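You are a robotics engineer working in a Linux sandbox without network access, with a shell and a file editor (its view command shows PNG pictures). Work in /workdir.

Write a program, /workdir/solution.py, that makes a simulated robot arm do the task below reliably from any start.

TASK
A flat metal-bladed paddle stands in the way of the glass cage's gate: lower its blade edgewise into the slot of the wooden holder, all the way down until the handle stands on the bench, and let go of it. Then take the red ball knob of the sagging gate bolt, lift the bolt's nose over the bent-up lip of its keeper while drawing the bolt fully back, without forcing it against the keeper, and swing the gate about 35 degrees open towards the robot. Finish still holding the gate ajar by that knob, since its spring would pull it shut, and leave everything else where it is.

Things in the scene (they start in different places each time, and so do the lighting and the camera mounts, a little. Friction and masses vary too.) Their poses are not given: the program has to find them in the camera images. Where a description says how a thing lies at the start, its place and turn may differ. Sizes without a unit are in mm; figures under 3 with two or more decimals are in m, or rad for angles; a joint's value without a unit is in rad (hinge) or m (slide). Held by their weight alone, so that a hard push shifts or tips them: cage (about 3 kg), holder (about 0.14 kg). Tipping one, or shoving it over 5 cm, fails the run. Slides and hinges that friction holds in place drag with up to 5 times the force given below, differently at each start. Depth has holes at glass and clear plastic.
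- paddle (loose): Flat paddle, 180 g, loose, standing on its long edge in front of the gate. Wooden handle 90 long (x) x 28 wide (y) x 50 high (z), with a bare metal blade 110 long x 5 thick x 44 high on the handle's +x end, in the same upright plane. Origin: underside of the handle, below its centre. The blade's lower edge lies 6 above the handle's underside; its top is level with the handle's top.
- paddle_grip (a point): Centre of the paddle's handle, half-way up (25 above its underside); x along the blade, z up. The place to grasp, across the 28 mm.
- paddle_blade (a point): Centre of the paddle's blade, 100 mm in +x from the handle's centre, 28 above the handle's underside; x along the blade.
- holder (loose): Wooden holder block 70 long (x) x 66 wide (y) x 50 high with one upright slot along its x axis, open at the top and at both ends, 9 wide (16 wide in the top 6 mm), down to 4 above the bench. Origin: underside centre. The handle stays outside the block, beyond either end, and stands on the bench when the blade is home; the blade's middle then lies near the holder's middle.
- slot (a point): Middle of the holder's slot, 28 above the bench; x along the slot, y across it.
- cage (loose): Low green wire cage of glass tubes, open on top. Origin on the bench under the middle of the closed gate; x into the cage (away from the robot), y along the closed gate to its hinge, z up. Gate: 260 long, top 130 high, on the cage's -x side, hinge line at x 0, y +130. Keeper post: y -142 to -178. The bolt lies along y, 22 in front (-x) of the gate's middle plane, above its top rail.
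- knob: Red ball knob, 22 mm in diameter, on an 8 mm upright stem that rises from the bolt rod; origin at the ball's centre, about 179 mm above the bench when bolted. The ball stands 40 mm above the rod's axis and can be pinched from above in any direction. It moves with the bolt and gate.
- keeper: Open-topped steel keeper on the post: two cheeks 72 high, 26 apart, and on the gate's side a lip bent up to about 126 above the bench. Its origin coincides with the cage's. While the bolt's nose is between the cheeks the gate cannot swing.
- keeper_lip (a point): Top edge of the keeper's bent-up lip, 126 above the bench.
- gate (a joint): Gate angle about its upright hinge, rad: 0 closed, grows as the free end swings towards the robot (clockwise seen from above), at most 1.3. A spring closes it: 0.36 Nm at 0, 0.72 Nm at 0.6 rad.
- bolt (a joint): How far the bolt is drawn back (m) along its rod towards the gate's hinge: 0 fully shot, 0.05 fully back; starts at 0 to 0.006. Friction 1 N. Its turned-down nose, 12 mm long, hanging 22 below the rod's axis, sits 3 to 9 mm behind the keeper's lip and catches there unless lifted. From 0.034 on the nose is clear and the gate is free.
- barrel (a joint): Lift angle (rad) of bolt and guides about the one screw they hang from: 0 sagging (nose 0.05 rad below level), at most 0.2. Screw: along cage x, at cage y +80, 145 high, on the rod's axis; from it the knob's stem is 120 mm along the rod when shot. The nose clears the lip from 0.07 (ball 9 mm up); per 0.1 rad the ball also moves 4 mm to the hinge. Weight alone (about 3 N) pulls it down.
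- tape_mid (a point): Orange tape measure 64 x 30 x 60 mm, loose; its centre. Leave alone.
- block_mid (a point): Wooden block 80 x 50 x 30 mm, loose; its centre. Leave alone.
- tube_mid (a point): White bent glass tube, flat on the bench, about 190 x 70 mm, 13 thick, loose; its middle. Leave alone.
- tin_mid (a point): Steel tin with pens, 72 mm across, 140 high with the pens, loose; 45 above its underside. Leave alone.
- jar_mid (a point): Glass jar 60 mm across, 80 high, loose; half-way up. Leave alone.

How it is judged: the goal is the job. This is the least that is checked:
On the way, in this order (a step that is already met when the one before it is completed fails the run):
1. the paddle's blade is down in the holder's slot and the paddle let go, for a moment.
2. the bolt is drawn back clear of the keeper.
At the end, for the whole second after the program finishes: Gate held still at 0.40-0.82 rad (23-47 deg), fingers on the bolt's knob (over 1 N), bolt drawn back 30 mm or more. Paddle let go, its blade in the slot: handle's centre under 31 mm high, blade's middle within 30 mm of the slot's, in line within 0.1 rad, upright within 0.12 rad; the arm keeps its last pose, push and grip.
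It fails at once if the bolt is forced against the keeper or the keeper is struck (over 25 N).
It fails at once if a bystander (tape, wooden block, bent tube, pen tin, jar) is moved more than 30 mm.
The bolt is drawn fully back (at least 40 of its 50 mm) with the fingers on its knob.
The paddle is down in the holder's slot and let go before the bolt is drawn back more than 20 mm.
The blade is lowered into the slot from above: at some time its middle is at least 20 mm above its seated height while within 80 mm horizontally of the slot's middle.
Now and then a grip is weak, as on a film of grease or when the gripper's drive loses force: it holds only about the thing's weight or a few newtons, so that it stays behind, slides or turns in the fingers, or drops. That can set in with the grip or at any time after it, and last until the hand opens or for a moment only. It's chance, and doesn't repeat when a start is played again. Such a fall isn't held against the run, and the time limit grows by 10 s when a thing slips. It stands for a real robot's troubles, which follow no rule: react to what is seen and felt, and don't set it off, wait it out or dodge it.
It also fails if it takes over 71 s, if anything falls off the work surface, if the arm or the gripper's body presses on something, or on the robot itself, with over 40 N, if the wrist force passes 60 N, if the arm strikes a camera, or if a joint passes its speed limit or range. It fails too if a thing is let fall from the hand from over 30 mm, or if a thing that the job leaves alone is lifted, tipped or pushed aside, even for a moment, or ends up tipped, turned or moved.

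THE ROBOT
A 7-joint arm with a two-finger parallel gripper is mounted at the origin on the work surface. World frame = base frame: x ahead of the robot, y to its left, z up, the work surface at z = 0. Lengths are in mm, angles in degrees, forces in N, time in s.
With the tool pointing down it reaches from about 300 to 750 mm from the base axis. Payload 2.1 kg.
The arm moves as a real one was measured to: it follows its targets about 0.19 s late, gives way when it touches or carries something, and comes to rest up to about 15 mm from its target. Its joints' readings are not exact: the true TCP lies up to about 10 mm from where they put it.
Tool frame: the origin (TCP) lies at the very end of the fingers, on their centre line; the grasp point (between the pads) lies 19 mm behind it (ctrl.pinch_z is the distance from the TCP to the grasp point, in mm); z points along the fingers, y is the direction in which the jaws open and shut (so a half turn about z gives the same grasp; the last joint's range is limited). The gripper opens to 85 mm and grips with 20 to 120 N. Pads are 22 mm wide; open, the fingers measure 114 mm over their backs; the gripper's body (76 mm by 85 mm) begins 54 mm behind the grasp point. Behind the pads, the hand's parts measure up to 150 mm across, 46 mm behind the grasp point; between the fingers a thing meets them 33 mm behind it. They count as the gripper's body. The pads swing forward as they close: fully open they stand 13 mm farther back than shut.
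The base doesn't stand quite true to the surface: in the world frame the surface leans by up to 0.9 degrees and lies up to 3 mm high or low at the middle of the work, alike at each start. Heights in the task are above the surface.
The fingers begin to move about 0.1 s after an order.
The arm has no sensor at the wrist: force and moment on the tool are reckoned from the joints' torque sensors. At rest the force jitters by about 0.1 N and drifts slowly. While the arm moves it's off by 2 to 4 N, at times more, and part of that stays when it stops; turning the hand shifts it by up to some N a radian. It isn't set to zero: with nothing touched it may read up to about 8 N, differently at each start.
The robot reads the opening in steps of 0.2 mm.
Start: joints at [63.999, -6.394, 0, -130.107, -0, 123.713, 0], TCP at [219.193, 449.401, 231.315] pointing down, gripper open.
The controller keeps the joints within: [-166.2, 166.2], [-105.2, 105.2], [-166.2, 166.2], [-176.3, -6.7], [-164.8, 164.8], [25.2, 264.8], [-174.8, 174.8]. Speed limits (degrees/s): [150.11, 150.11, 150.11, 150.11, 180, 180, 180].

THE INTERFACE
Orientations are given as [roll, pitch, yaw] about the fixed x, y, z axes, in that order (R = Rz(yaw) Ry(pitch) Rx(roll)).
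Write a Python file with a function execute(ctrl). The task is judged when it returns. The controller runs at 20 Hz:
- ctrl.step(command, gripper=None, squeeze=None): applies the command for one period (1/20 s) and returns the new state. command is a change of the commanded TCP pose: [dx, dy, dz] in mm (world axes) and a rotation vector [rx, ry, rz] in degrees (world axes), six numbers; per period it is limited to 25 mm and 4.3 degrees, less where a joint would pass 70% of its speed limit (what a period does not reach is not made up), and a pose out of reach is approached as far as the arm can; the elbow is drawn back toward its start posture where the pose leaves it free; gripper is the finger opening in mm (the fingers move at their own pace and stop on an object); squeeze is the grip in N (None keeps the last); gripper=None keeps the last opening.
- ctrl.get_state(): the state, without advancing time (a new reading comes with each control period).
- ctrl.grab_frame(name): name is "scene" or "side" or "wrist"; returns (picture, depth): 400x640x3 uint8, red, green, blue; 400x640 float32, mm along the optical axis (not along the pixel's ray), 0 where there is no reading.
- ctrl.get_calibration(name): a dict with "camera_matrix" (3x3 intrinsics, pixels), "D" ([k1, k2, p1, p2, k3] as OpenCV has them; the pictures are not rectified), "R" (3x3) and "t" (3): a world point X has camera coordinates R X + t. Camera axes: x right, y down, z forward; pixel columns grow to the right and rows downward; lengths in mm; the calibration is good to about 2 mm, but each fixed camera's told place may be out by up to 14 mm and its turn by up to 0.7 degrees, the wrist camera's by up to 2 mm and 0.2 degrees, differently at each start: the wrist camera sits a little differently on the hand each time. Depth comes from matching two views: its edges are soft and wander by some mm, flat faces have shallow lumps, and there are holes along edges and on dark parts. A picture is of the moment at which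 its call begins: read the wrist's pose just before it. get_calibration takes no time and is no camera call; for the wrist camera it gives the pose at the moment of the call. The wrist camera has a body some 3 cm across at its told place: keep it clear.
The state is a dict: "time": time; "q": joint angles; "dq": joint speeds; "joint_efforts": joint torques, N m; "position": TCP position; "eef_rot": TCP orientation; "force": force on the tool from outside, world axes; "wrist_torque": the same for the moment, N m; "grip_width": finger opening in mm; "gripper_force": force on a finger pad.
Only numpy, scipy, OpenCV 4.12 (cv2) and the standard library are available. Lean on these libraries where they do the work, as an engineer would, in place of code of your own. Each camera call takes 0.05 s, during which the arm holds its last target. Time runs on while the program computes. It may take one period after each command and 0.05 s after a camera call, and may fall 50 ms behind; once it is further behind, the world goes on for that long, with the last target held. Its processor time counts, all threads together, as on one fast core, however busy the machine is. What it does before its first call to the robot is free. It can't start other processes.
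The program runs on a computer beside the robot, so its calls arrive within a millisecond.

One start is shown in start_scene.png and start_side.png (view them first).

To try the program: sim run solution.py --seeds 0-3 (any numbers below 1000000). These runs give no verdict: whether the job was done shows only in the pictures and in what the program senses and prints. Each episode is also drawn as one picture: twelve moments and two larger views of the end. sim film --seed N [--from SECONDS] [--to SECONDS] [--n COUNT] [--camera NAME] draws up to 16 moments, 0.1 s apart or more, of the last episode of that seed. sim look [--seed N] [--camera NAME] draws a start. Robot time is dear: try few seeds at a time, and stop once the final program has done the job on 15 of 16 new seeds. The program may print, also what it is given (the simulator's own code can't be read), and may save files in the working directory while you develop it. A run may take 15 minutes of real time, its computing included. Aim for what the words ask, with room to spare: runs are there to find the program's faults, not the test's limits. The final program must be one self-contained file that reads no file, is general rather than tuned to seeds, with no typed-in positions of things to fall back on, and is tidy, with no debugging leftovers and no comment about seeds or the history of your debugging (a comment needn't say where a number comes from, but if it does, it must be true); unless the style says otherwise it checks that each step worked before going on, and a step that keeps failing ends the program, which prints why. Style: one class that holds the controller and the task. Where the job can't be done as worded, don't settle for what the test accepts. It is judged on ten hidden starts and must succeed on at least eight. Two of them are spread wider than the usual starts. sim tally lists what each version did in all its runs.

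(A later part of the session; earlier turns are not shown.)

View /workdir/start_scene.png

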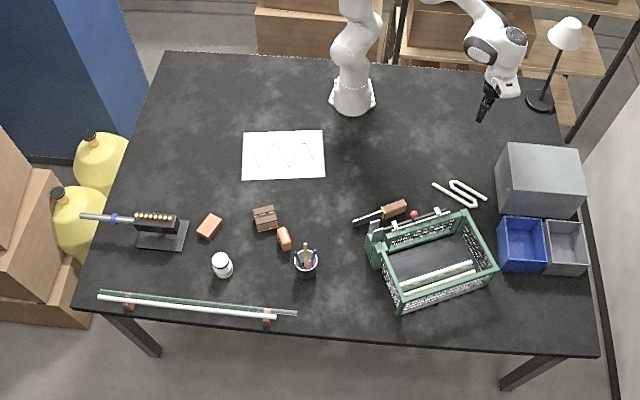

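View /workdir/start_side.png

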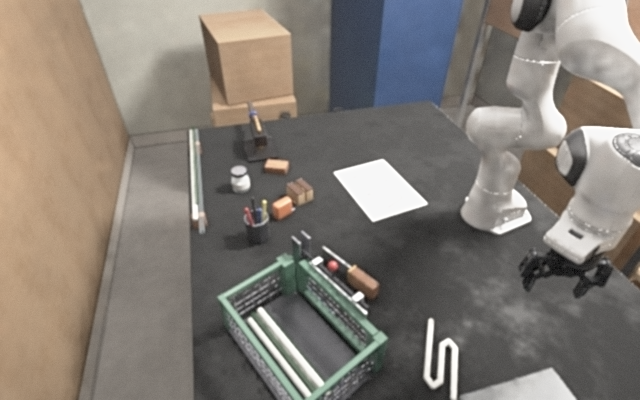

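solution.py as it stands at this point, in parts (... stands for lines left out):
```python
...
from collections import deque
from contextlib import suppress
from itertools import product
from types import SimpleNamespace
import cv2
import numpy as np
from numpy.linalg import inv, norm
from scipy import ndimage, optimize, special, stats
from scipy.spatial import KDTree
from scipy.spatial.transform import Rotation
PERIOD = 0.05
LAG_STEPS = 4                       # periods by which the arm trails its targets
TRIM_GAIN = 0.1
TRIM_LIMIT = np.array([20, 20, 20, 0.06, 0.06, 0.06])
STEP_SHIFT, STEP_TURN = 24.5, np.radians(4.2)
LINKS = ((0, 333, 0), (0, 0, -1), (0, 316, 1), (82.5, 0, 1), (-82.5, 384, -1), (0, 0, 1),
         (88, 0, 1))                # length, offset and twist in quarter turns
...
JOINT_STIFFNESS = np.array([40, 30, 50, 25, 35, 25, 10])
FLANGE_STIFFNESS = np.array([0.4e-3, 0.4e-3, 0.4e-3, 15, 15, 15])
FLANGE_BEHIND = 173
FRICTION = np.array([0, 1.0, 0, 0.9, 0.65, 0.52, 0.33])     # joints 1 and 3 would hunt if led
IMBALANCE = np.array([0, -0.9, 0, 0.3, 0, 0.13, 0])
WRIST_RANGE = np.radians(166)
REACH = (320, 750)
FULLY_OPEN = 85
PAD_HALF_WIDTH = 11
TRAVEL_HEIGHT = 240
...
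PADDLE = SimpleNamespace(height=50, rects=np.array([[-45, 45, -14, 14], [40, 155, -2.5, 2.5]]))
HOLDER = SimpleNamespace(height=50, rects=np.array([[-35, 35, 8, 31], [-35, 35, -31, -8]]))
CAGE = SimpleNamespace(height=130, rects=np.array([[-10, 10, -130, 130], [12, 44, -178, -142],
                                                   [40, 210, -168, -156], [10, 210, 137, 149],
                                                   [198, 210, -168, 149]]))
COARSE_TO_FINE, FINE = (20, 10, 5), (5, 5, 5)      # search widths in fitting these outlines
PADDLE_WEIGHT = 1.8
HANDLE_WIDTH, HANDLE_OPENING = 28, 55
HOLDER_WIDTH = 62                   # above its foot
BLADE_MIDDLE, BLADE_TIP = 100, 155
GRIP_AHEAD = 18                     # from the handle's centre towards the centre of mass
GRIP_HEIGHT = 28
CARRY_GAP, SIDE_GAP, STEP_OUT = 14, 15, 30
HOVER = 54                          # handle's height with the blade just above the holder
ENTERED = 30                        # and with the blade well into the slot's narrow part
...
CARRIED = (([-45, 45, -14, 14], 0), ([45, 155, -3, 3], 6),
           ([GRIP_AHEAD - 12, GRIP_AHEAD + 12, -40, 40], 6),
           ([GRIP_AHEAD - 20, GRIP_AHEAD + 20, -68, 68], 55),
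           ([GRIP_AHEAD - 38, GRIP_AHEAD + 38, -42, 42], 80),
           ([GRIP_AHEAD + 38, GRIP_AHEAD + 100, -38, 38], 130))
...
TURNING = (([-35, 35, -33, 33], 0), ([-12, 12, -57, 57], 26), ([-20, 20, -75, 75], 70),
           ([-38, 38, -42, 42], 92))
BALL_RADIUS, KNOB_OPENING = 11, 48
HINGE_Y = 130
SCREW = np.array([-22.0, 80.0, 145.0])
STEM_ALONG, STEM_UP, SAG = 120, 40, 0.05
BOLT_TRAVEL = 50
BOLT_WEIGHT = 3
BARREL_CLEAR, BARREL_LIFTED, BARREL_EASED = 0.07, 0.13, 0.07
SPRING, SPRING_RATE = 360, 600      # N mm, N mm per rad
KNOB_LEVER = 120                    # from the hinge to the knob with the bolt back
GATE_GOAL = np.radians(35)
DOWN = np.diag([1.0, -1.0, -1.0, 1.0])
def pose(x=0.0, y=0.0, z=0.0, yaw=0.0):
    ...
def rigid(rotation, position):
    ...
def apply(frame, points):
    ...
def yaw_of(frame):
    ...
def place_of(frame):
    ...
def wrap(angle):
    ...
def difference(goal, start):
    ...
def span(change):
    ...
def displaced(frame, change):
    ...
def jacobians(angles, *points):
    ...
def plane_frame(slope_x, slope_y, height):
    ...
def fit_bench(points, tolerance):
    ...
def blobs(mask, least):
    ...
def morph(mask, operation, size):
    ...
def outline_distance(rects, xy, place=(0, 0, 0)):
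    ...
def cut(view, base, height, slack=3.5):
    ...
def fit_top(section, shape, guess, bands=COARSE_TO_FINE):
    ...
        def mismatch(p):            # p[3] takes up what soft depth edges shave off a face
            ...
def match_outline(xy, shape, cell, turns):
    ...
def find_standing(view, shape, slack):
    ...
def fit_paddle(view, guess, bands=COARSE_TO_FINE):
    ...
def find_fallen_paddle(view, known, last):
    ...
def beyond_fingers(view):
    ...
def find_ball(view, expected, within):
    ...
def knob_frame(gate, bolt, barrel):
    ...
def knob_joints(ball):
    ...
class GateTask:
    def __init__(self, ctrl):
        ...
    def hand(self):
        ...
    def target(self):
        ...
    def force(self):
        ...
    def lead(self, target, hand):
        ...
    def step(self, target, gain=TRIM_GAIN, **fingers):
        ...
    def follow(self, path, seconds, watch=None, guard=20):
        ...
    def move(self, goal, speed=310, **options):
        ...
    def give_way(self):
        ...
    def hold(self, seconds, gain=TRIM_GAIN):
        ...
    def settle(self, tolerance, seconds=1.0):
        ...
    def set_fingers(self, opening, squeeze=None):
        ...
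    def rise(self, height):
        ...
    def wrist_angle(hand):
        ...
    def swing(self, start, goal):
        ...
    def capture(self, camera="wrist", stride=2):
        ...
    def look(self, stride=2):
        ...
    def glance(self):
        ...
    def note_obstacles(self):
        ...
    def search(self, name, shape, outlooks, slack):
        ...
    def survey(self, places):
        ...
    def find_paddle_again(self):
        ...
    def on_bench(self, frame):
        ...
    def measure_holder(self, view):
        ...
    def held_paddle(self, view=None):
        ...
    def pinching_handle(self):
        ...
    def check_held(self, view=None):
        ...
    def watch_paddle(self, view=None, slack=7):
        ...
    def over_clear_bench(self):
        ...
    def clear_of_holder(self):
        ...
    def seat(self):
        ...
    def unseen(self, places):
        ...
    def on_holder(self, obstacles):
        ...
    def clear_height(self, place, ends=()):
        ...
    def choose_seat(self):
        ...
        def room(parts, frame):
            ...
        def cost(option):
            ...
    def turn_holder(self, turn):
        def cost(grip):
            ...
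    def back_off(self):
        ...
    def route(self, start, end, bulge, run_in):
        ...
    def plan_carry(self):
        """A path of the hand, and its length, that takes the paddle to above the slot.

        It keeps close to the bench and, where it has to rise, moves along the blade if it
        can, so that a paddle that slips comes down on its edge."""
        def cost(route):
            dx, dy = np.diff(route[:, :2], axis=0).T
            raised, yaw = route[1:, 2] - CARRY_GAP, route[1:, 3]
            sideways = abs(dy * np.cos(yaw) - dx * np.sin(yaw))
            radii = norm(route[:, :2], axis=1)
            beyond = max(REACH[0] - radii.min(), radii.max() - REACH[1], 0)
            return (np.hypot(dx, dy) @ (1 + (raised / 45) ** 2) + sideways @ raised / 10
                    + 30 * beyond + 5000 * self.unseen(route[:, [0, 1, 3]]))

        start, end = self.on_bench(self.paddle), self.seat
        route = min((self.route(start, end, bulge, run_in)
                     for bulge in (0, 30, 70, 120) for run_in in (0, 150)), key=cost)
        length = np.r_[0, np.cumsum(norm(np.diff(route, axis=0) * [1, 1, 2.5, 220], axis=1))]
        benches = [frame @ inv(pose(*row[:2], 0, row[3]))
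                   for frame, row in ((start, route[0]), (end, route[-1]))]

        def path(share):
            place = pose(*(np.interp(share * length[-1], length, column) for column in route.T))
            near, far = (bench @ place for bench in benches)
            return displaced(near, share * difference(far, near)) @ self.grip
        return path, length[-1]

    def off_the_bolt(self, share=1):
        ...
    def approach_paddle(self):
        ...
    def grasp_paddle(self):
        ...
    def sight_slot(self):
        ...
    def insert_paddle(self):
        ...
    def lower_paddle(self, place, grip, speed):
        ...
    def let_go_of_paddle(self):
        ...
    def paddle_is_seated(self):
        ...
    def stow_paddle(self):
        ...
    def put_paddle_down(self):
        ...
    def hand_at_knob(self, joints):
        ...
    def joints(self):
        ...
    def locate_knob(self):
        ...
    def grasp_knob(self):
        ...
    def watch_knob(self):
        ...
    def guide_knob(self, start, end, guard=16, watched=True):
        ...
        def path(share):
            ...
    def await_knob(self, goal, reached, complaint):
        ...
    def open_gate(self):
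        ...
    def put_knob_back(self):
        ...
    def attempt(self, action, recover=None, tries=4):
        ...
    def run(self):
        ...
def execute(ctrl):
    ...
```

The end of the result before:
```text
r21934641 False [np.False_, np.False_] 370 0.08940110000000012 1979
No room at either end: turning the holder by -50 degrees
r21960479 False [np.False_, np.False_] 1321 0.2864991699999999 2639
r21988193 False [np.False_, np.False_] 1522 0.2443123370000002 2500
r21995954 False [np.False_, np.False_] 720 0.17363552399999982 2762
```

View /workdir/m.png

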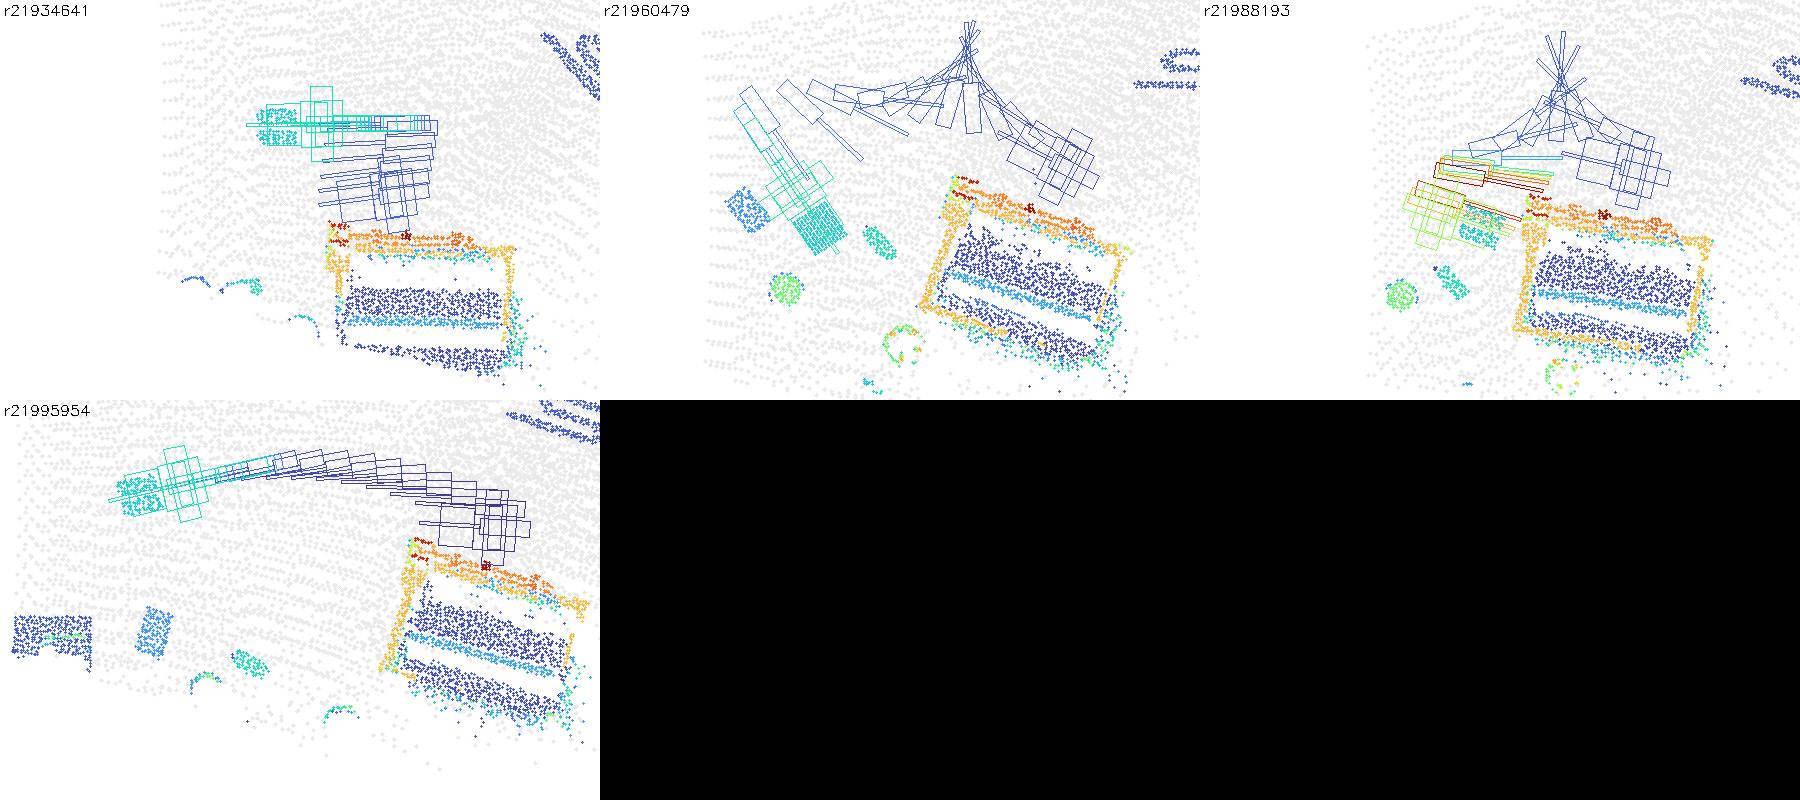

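```bash
cd /workdir && diff sol_v26.py solution.py; sed -i 's/for run_in in (0, 150))/for run_in in (0, 40, 150))/' solution.py && python3 pl.py
```

View /workdir/m.png

```text
52c52
< CARRY_GAP, SIDE_GAP = 14, 15
---
> CARRY_GAP, SIDE_GAP, STEP_OUT = 14, 15, 30
705,706c705,708
<         """Rows of x, y, height and yaw: a curve bulging towards the robot, then a straight run."""
<         a, b = start[:2, 3], (end @ pose(-run_in))[:2, 3]
---
>         """Rows of x, y, height and yaw.
> 
>         A step away from the gate, a curve bulging towards the robot, then a straight run."""
>         a, b = start[:2, 3] - STEP_OUT * self.cage[:2, 0], (end @ pose(-run_in))[:2, 3]
710c712,713
<         places = np.c_[curve, yaw_of(start) + swing * u]
---
>         places = np.c_[curve, yaw_of(start) + swing * u * u * (3 - 2 * u)]
>         out = np.linspace(place_of(start), places[0], STEP_OUT // 10, endpoint=False)
712c715
<         places = np.vstack([places, run[1:]])
---
>         places = np.vstack([out, places, run[1:]])
r21934641 False [np.False_, np.False_] 370 0.13134254099999998 1979
No room at either end: turning the holder by -50 degrees
r21960479 False [np.False_, np.False_] 1321 0.39028814999999994 2639
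r21988193 False [np.False_, np.False_] 1738 0.3571929149999997 2500
r21995954 False [np.False_, np.False_] 720 0.2761731430000003 2762
```

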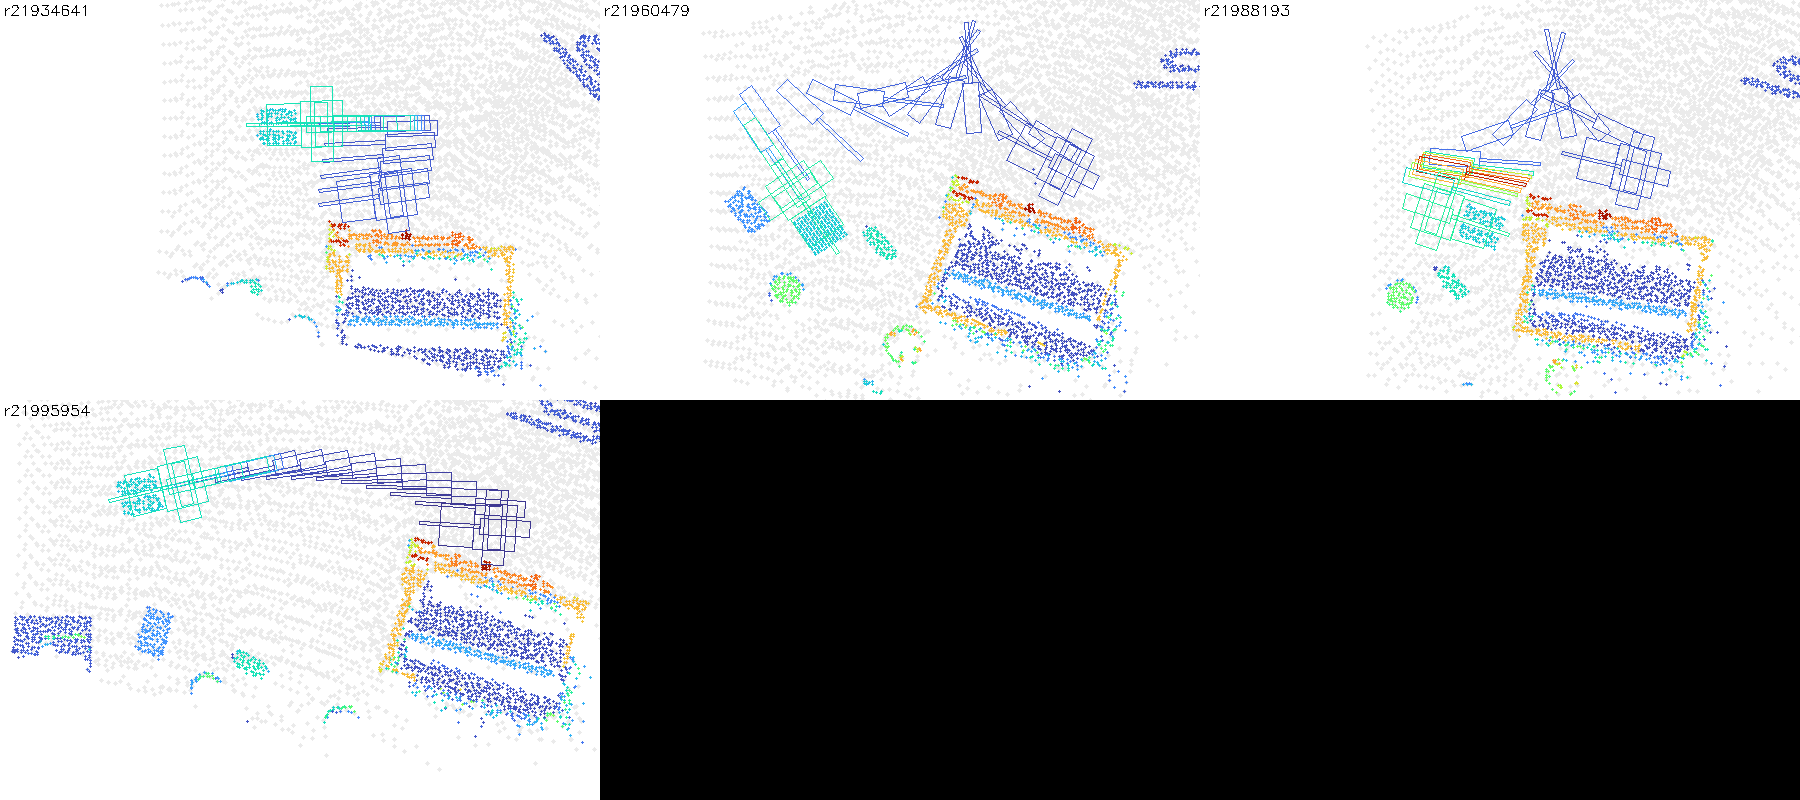

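```bash
cd /workdir && sed -i 's/for run_in in (0, 40, 150))/for run_in in (0, 75, 150))/' solution.py && python3 pl.py
```

```text
r21934641 False [np.False_, np.False_] 370 0.11484675799999988 1979
No room at either end: turning the holder by -50 degrees
r21960479 False [np.False_, np.False_] 1321 0.3803301619999999 2639
r21988193 False [np.False_, np.False_] 1522 0.34669252699999964 2500
r21995954 False [np.False_, np.False_] 720 0.2407013650000005 2762
```

```bash
cd /workdir && sed -i 's/for run_in in (0, 75, 150))/for run_in in (0, 150))/' solution.py && awk 'length>100' solution.py; md5sum solution.py; sim run solution.py --seeds 100-103
```

```text
d3f6ce7c668d01448c12840253e5ef47  solution.py
seed 100: ran (38.09 s, 0.29 s of it while the program computed)
  peaks (forces smoothed over 0.04 s; joint_speed as a share of its limit): {'wrist_N': 9.03, 'joint_speed': 0.31}
  printed:
    Done: paddle seated, bolt 49 mm back, gate held at 36 degrees
seed 101: ran (35.34 s, 0.34 s of it while the program computed)
  peaks (forces smoothed over 0.04 s; joint_speed as a share of its limit): {'wrist_N': 10.52, 'joint_speed': 0.34}
  printed:
    Done: paddle seated, bolt 49 mm back, gate held at 36 degrees
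seed 102: ran (36.23 s, 0.38 s of it while the program computed)
  peaks (forces smoothed over 0.04 s; joint_speed as a share of its limit): {'wrist_N': 8.95, 'joint_speed': 0.33}
  printed:
    Done: paddle seated, bolt 49 mm back, gate held at 36 degrees
seed 103: ran (36.68 s, 0.38 s of it while the program computed)
  peaks (forces smoothed over 0.04 s; joint_speed as a share of its limit): {'wrist_N': 10.12, 'joint_speed': 0.34}
  printed:
    Done: paddle seated, bolt 49 mm back, gate held at 36 degrees
seed 100 drawn, picture: /workdir/pics/film_74_100.png
seed 101 drawn, picture: /workdir/pics/film_74_101.png
seed 102 drawn, picture: /workdir/pics/film_74_102.png
seed 103 drawn, picture: /workdir/pics/film_74_103.png
4 run
```

View /workdir/pics/film_74_100.png

```bash
cd /workdir && sim tally | tail -2; python3 -c "
import cv2;print(cv2.imread('pics/film_74_100.png').shape)"
```

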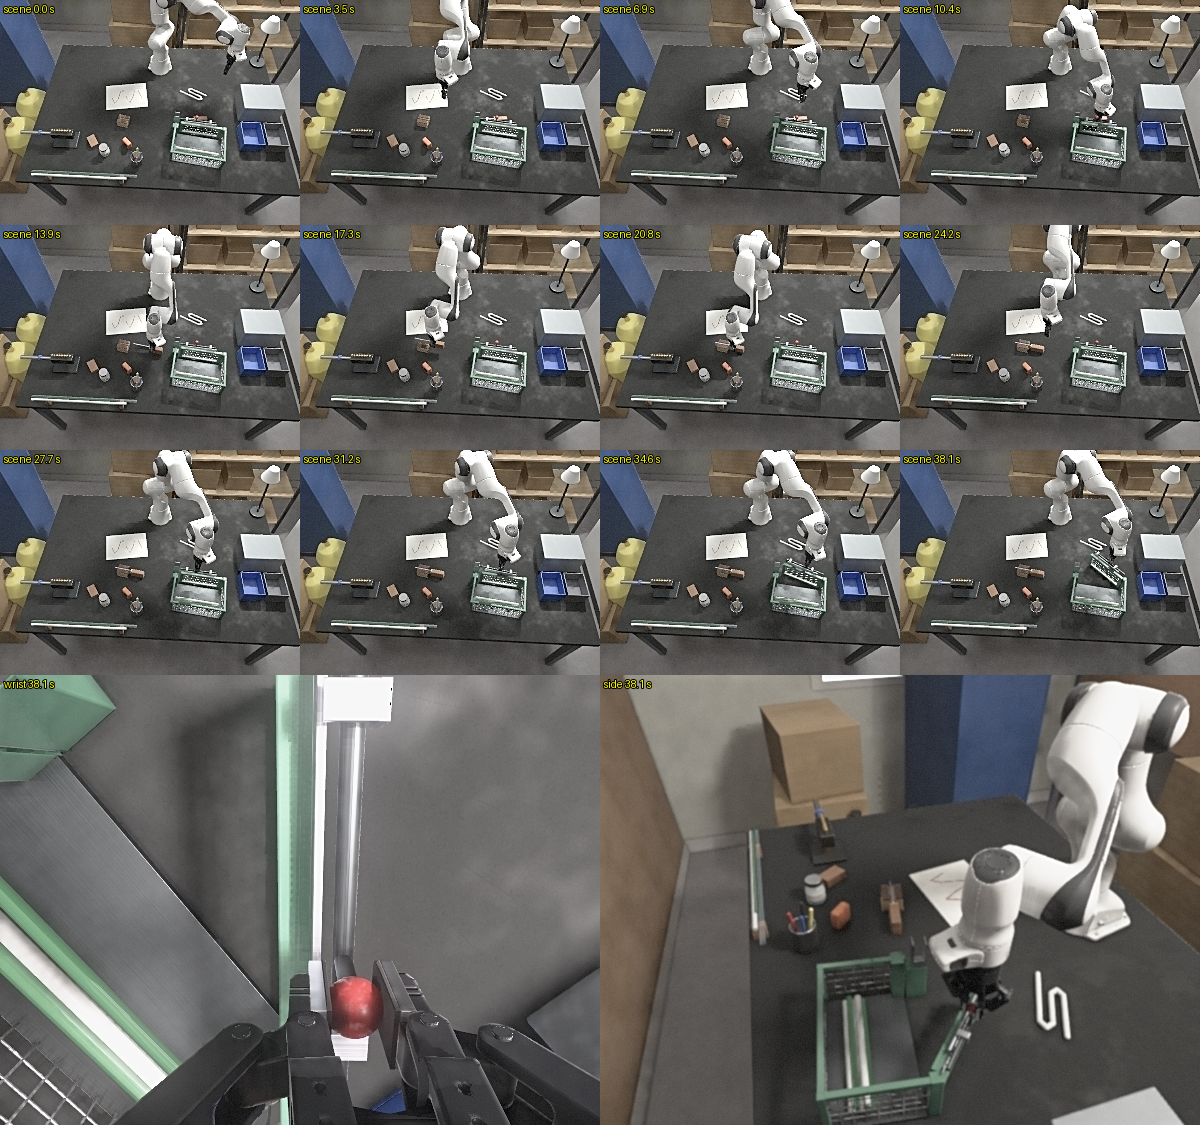

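```text
version 26, dev.py: 4 runs, on seeds 23,40,46-47; peak wrist force 11 N, highest fall 0 mm, largest shift of a thing to be left alone 0 mm
version 27, solution.py as it stands: 4 runs, on seeds 100-103; peak wrist force 10 N, highest fall 0 mm, largest shift of a thing to be left alone 0 mm
(1125, 1200, 3)
```

```bash
cd /workdir && sim run solution.py --seeds 104-109 | grep -v drawn; sim tally | tail -1
```

```text
seed 104: ran (37.09 s, 0.34 s of it while the program computed)
  peaks (forces smoothed over 0.04 s; joint_speed as a share of its limit): {'wrist_N': 9.48, 'joint_speed': 0.34}
  printed:
    Done: paddle seated, bolt 49 mm back, gate held at 36 degrees
seed 105: ran (41.48 s, 0.47 s of it while the program computed)
  peaks (forces smoothed over 0.04 s; joint_speed as a share of its limit): {'wrist_N': 10.51, 'joint_speed': 0.34}
  printed:
    Done: paddle seated, bolt 50 mm back, gate held at 36 degrees
seed 106: ran (37.01 s, 0.36 s of it while the program computed)
  peaks (forces smoothed over 0.04 s; joint_speed as a share of its limit): {'wrist_N': 9.89, 'joint_speed': 0.34}
  printed:
    Done: paddle seated, bolt 49 mm back, gate held at 36 degrees
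seed 107: ran (35.54 s, 0.34 s of it while the program computed)
  peaks (forces smoothed over 0.04 s; joint_speed as a share of its limit): {'wrist_N': 10.56, 'joint_speed': 0.35}
  printed:
    Done: paddle seated, bolt 49 mm back, gate held at 36 degrees
seed 108: ran (35.22 s, 0.27 s of it while the program computed)
  peaks (forces smoothed over 0.04 s; joint_speed as a share of its limit): {'wrist_N': 11.0, 'joint_speed': 0.33}
  printed:
    Done: paddle seated, bolt 48 mm back, gate held at 36 degrees
seed 109: ran (35.28 s, 0.23 s of it while the program computed)
  peaks (forces smoothed over 0.04 s; joint_speed as a share of its limit): {'wrist_N': 8.45, 'joint_speed': 0.36}
  printed:
    Done: paddle seated, bolt 51 mm back, gate held at 36 degrees
6 run
version 27, solution.py as it stands: 10 runs, on seeds 100-109; peak wrist force 11 N, highest fall 0 mm, largest shift of a thing to be left alone 0 mm
```

```bash
cd /workdir && sim run solution.py --seeds 110-115 | grep -v drawn; sim tally | tail -1; python3 - <<'E'
import cv2,glob,numpy as np
for name,seeds in (('a.png',range(100,108)),('b.png',range(108,116))):
    ims=[]
    for s in seeds:
        I=cv2.imread(sorted(glob.glob(f'pics/film_*_{s}.png'))[-1])
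        t=np.hstack([I[775:1125,260:460],I[775:1125,690:1150]])
        ims.append(cv2.putText(t.copy(),str(s),(5,25),0,.8,(0,255,255),2))
    cv2.imwrite(name,np.vstack([np.hstack(ims[i:i+2]) for i in range(0,8,2)]))
E
```

View /workdir/a.png

View /workdir/b.png

```text
seed 110: ran (38.02 s, 0.32 s of it while the program computed)
  peaks (forces smoothed over 0.04 s; joint_speed as a share of its limit): {'wrist_N': 10.49, 'joint_speed': 0.47}
  printed:
    Done: paddle seated, bolt 49 mm back, gate held at 36 degrees
seed 111: ran (35.0 s, 0.35 s of it while the program computed)
  peaks (forces smoothed over 0.04 s; joint_speed as a share of its limit): {'wrist_N': 8.82, 'joint_speed': 0.38}
  printed:
    Done: paddle seated, bolt 49 mm back, gate held at 36 degrees
seed 112: ran (37.47 s, 0.32 s of it while the program computed)
  peaks (forces smoothed over 0.04 s; joint_speed as a share of its limit): {'wrist_N': 9.87, 'joint_speed': 0.4}
  printed:
    Done: paddle seated, bolt 49 mm back, gate held at 36 degrees
seed 113: ran (37.19 s, 0.34 s of it while the program computed)
  peaks (forces smoothed over 0.04 s; joint_speed as a share of its limit): {'wrist_N': 9.42, 'joint_speed': 0.33}
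  printed:
    Done: paddle seated, bolt 49 mm back, gate held at 36 degrees
seed 114: ran (37.25 s, 0.3 s of it while the program computed)
  peaks (forces smoothed over 0.04 s; joint_speed as a share of its limit): {'wrist_N': 9.29, 'joint_speed': 0.36}
  printed:
    Done: paddle seated, bolt 48 mm back, gate held at 36 degrees
seed 115: ran (37.12 s, 0.37 s of it while the program computed)
  peaks (forces smoothed over 0.04 s; joint_speed as a share of its limit): {'wrist_N': 9.39, 'joint_speed': 0.35}
  printed:
    Done: paddle seated, bolt 49 mm back, gate held at 36 degrees
6 run
version 27, solution.py as it stands: 16 runs, on seeds 100-115; peak wrist force 11 N, highest fall 0 mm, largest shift of a thing to be left alone 0 mm
```

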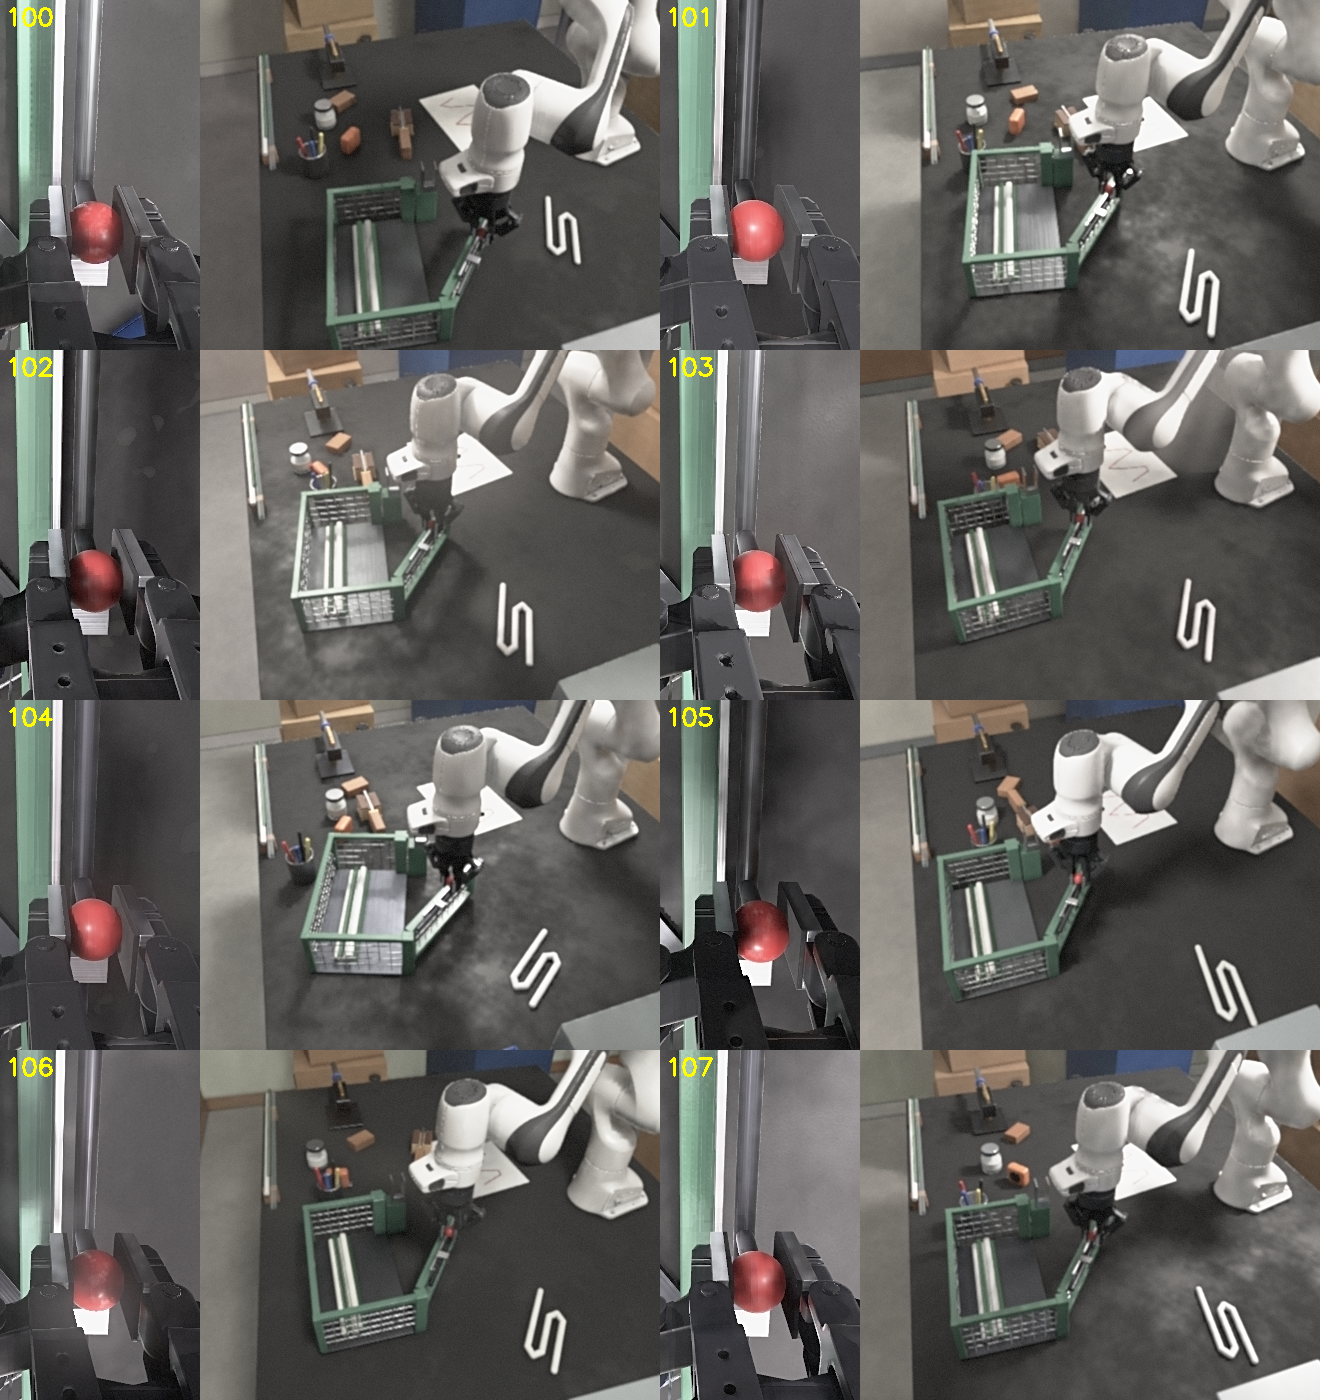

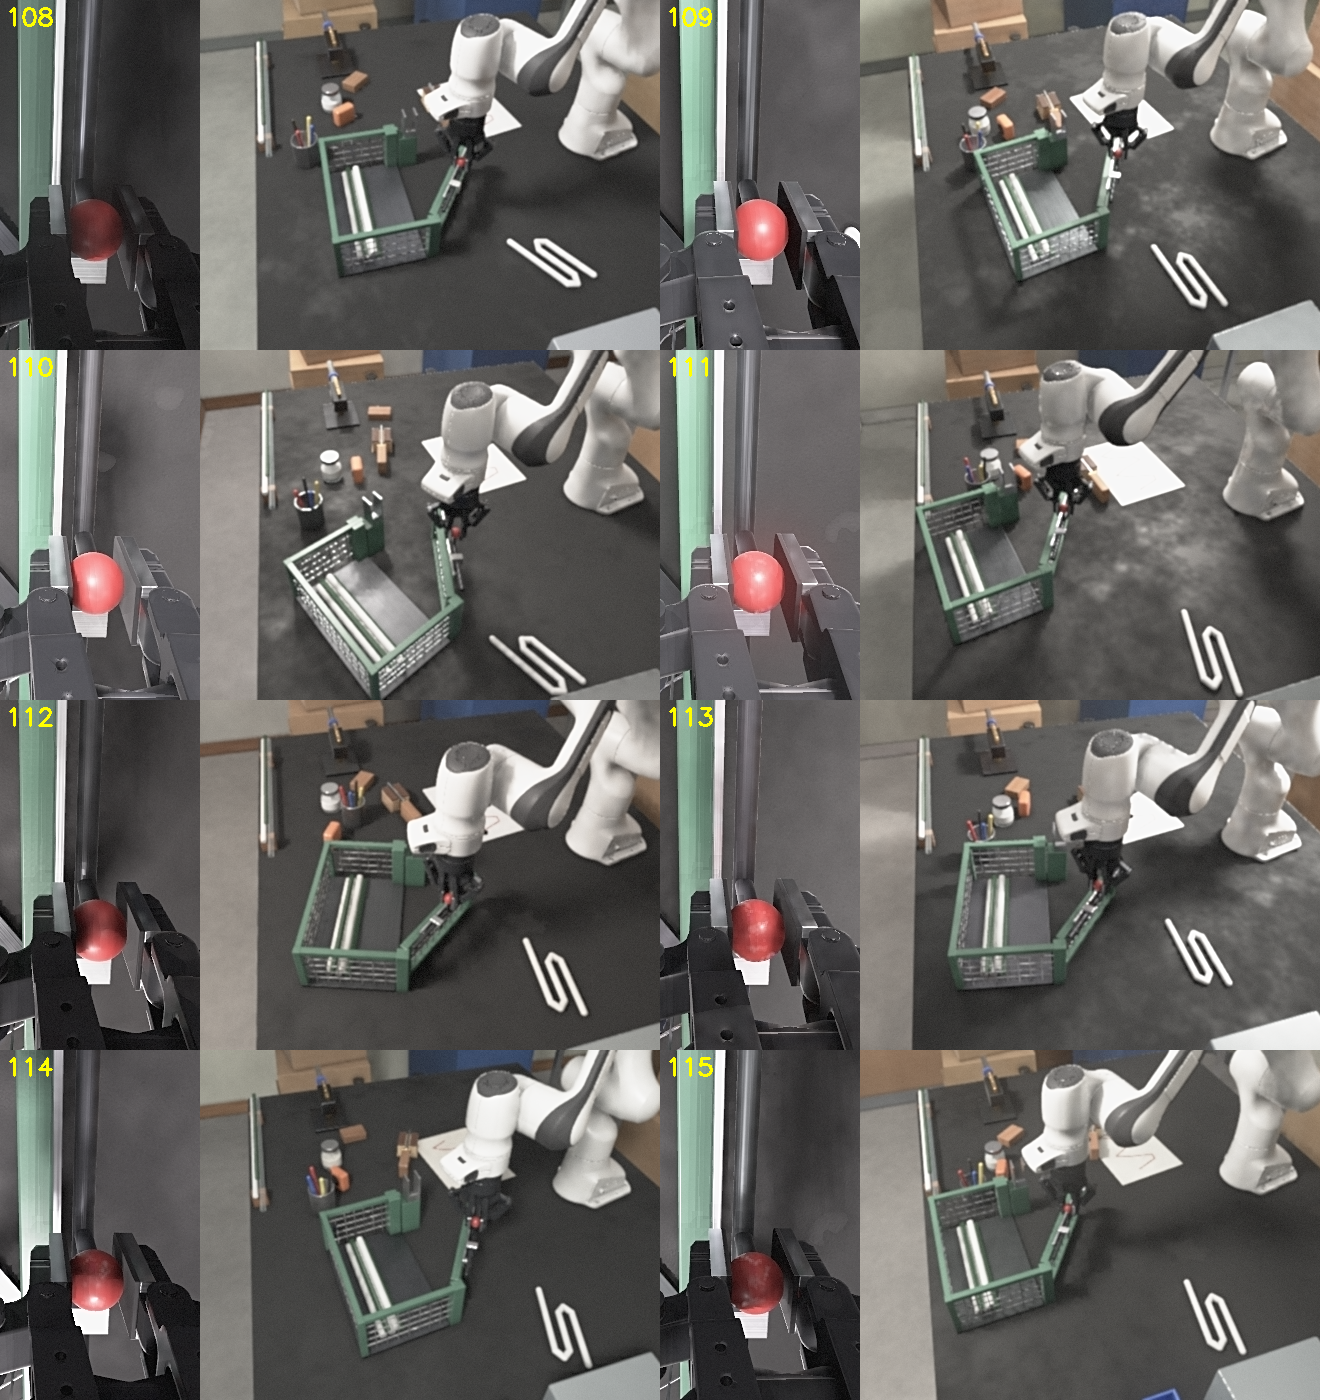

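```bash
cd /workdir && python3 - <<'E'
import cv2,glob,numpy as np
ims=[]
for s in range(100,116):
    I=cv2.imread(sorted(glob.glob(f'pics/film_*_{s}.png'))[-1])
    t=cv2.resize(I[450:675,900:1200][85:180,70:200],None,fx=3,fy=3,interpolation=cv2.INTER_CUBIC)
    ims.append(cv2.putText(t,str(s),(5,25),0,.8,(0,255,255),2))
cv2.imwrite('a.png',np.vstack([np.hstack(ims[i:i+4]) for i in range(0,16,4)]))
E
md5sum solution.py; grep -n -i "seed\|open(\|pickle" solution.py; sim tally | head -3
```

View /workdir/a.png

```text
d3f6ce7c668d01448c12840253e5ef47  solution.py
versions 1-15: 32 runs
version 16, dev_swing.py: 1 runs, on seeds 13; peak wrist force 10 N, highest fall 0 mm, largest shift of a thing to be left alone 0 mm
version 17, dev_rise.py: 1 runs, on seeds 14; peak wrist force 10 N, highest fall 38 mm, largest shift of a thing to be left alone 0 mm
```

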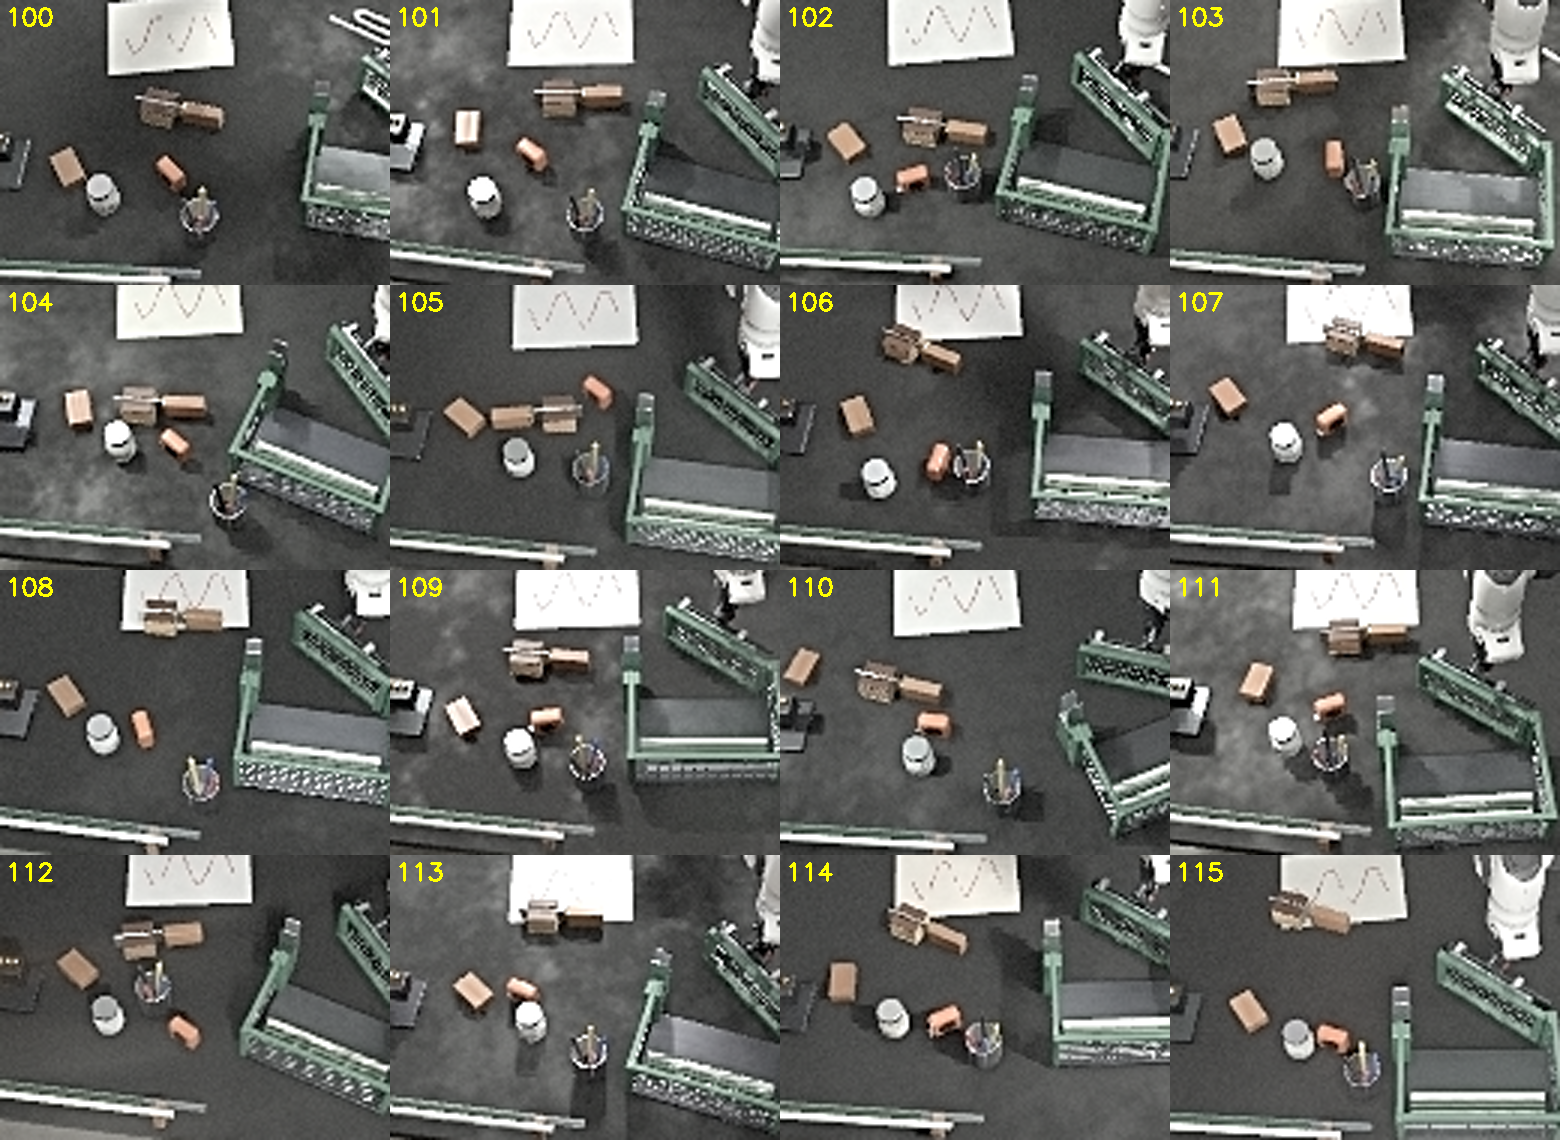

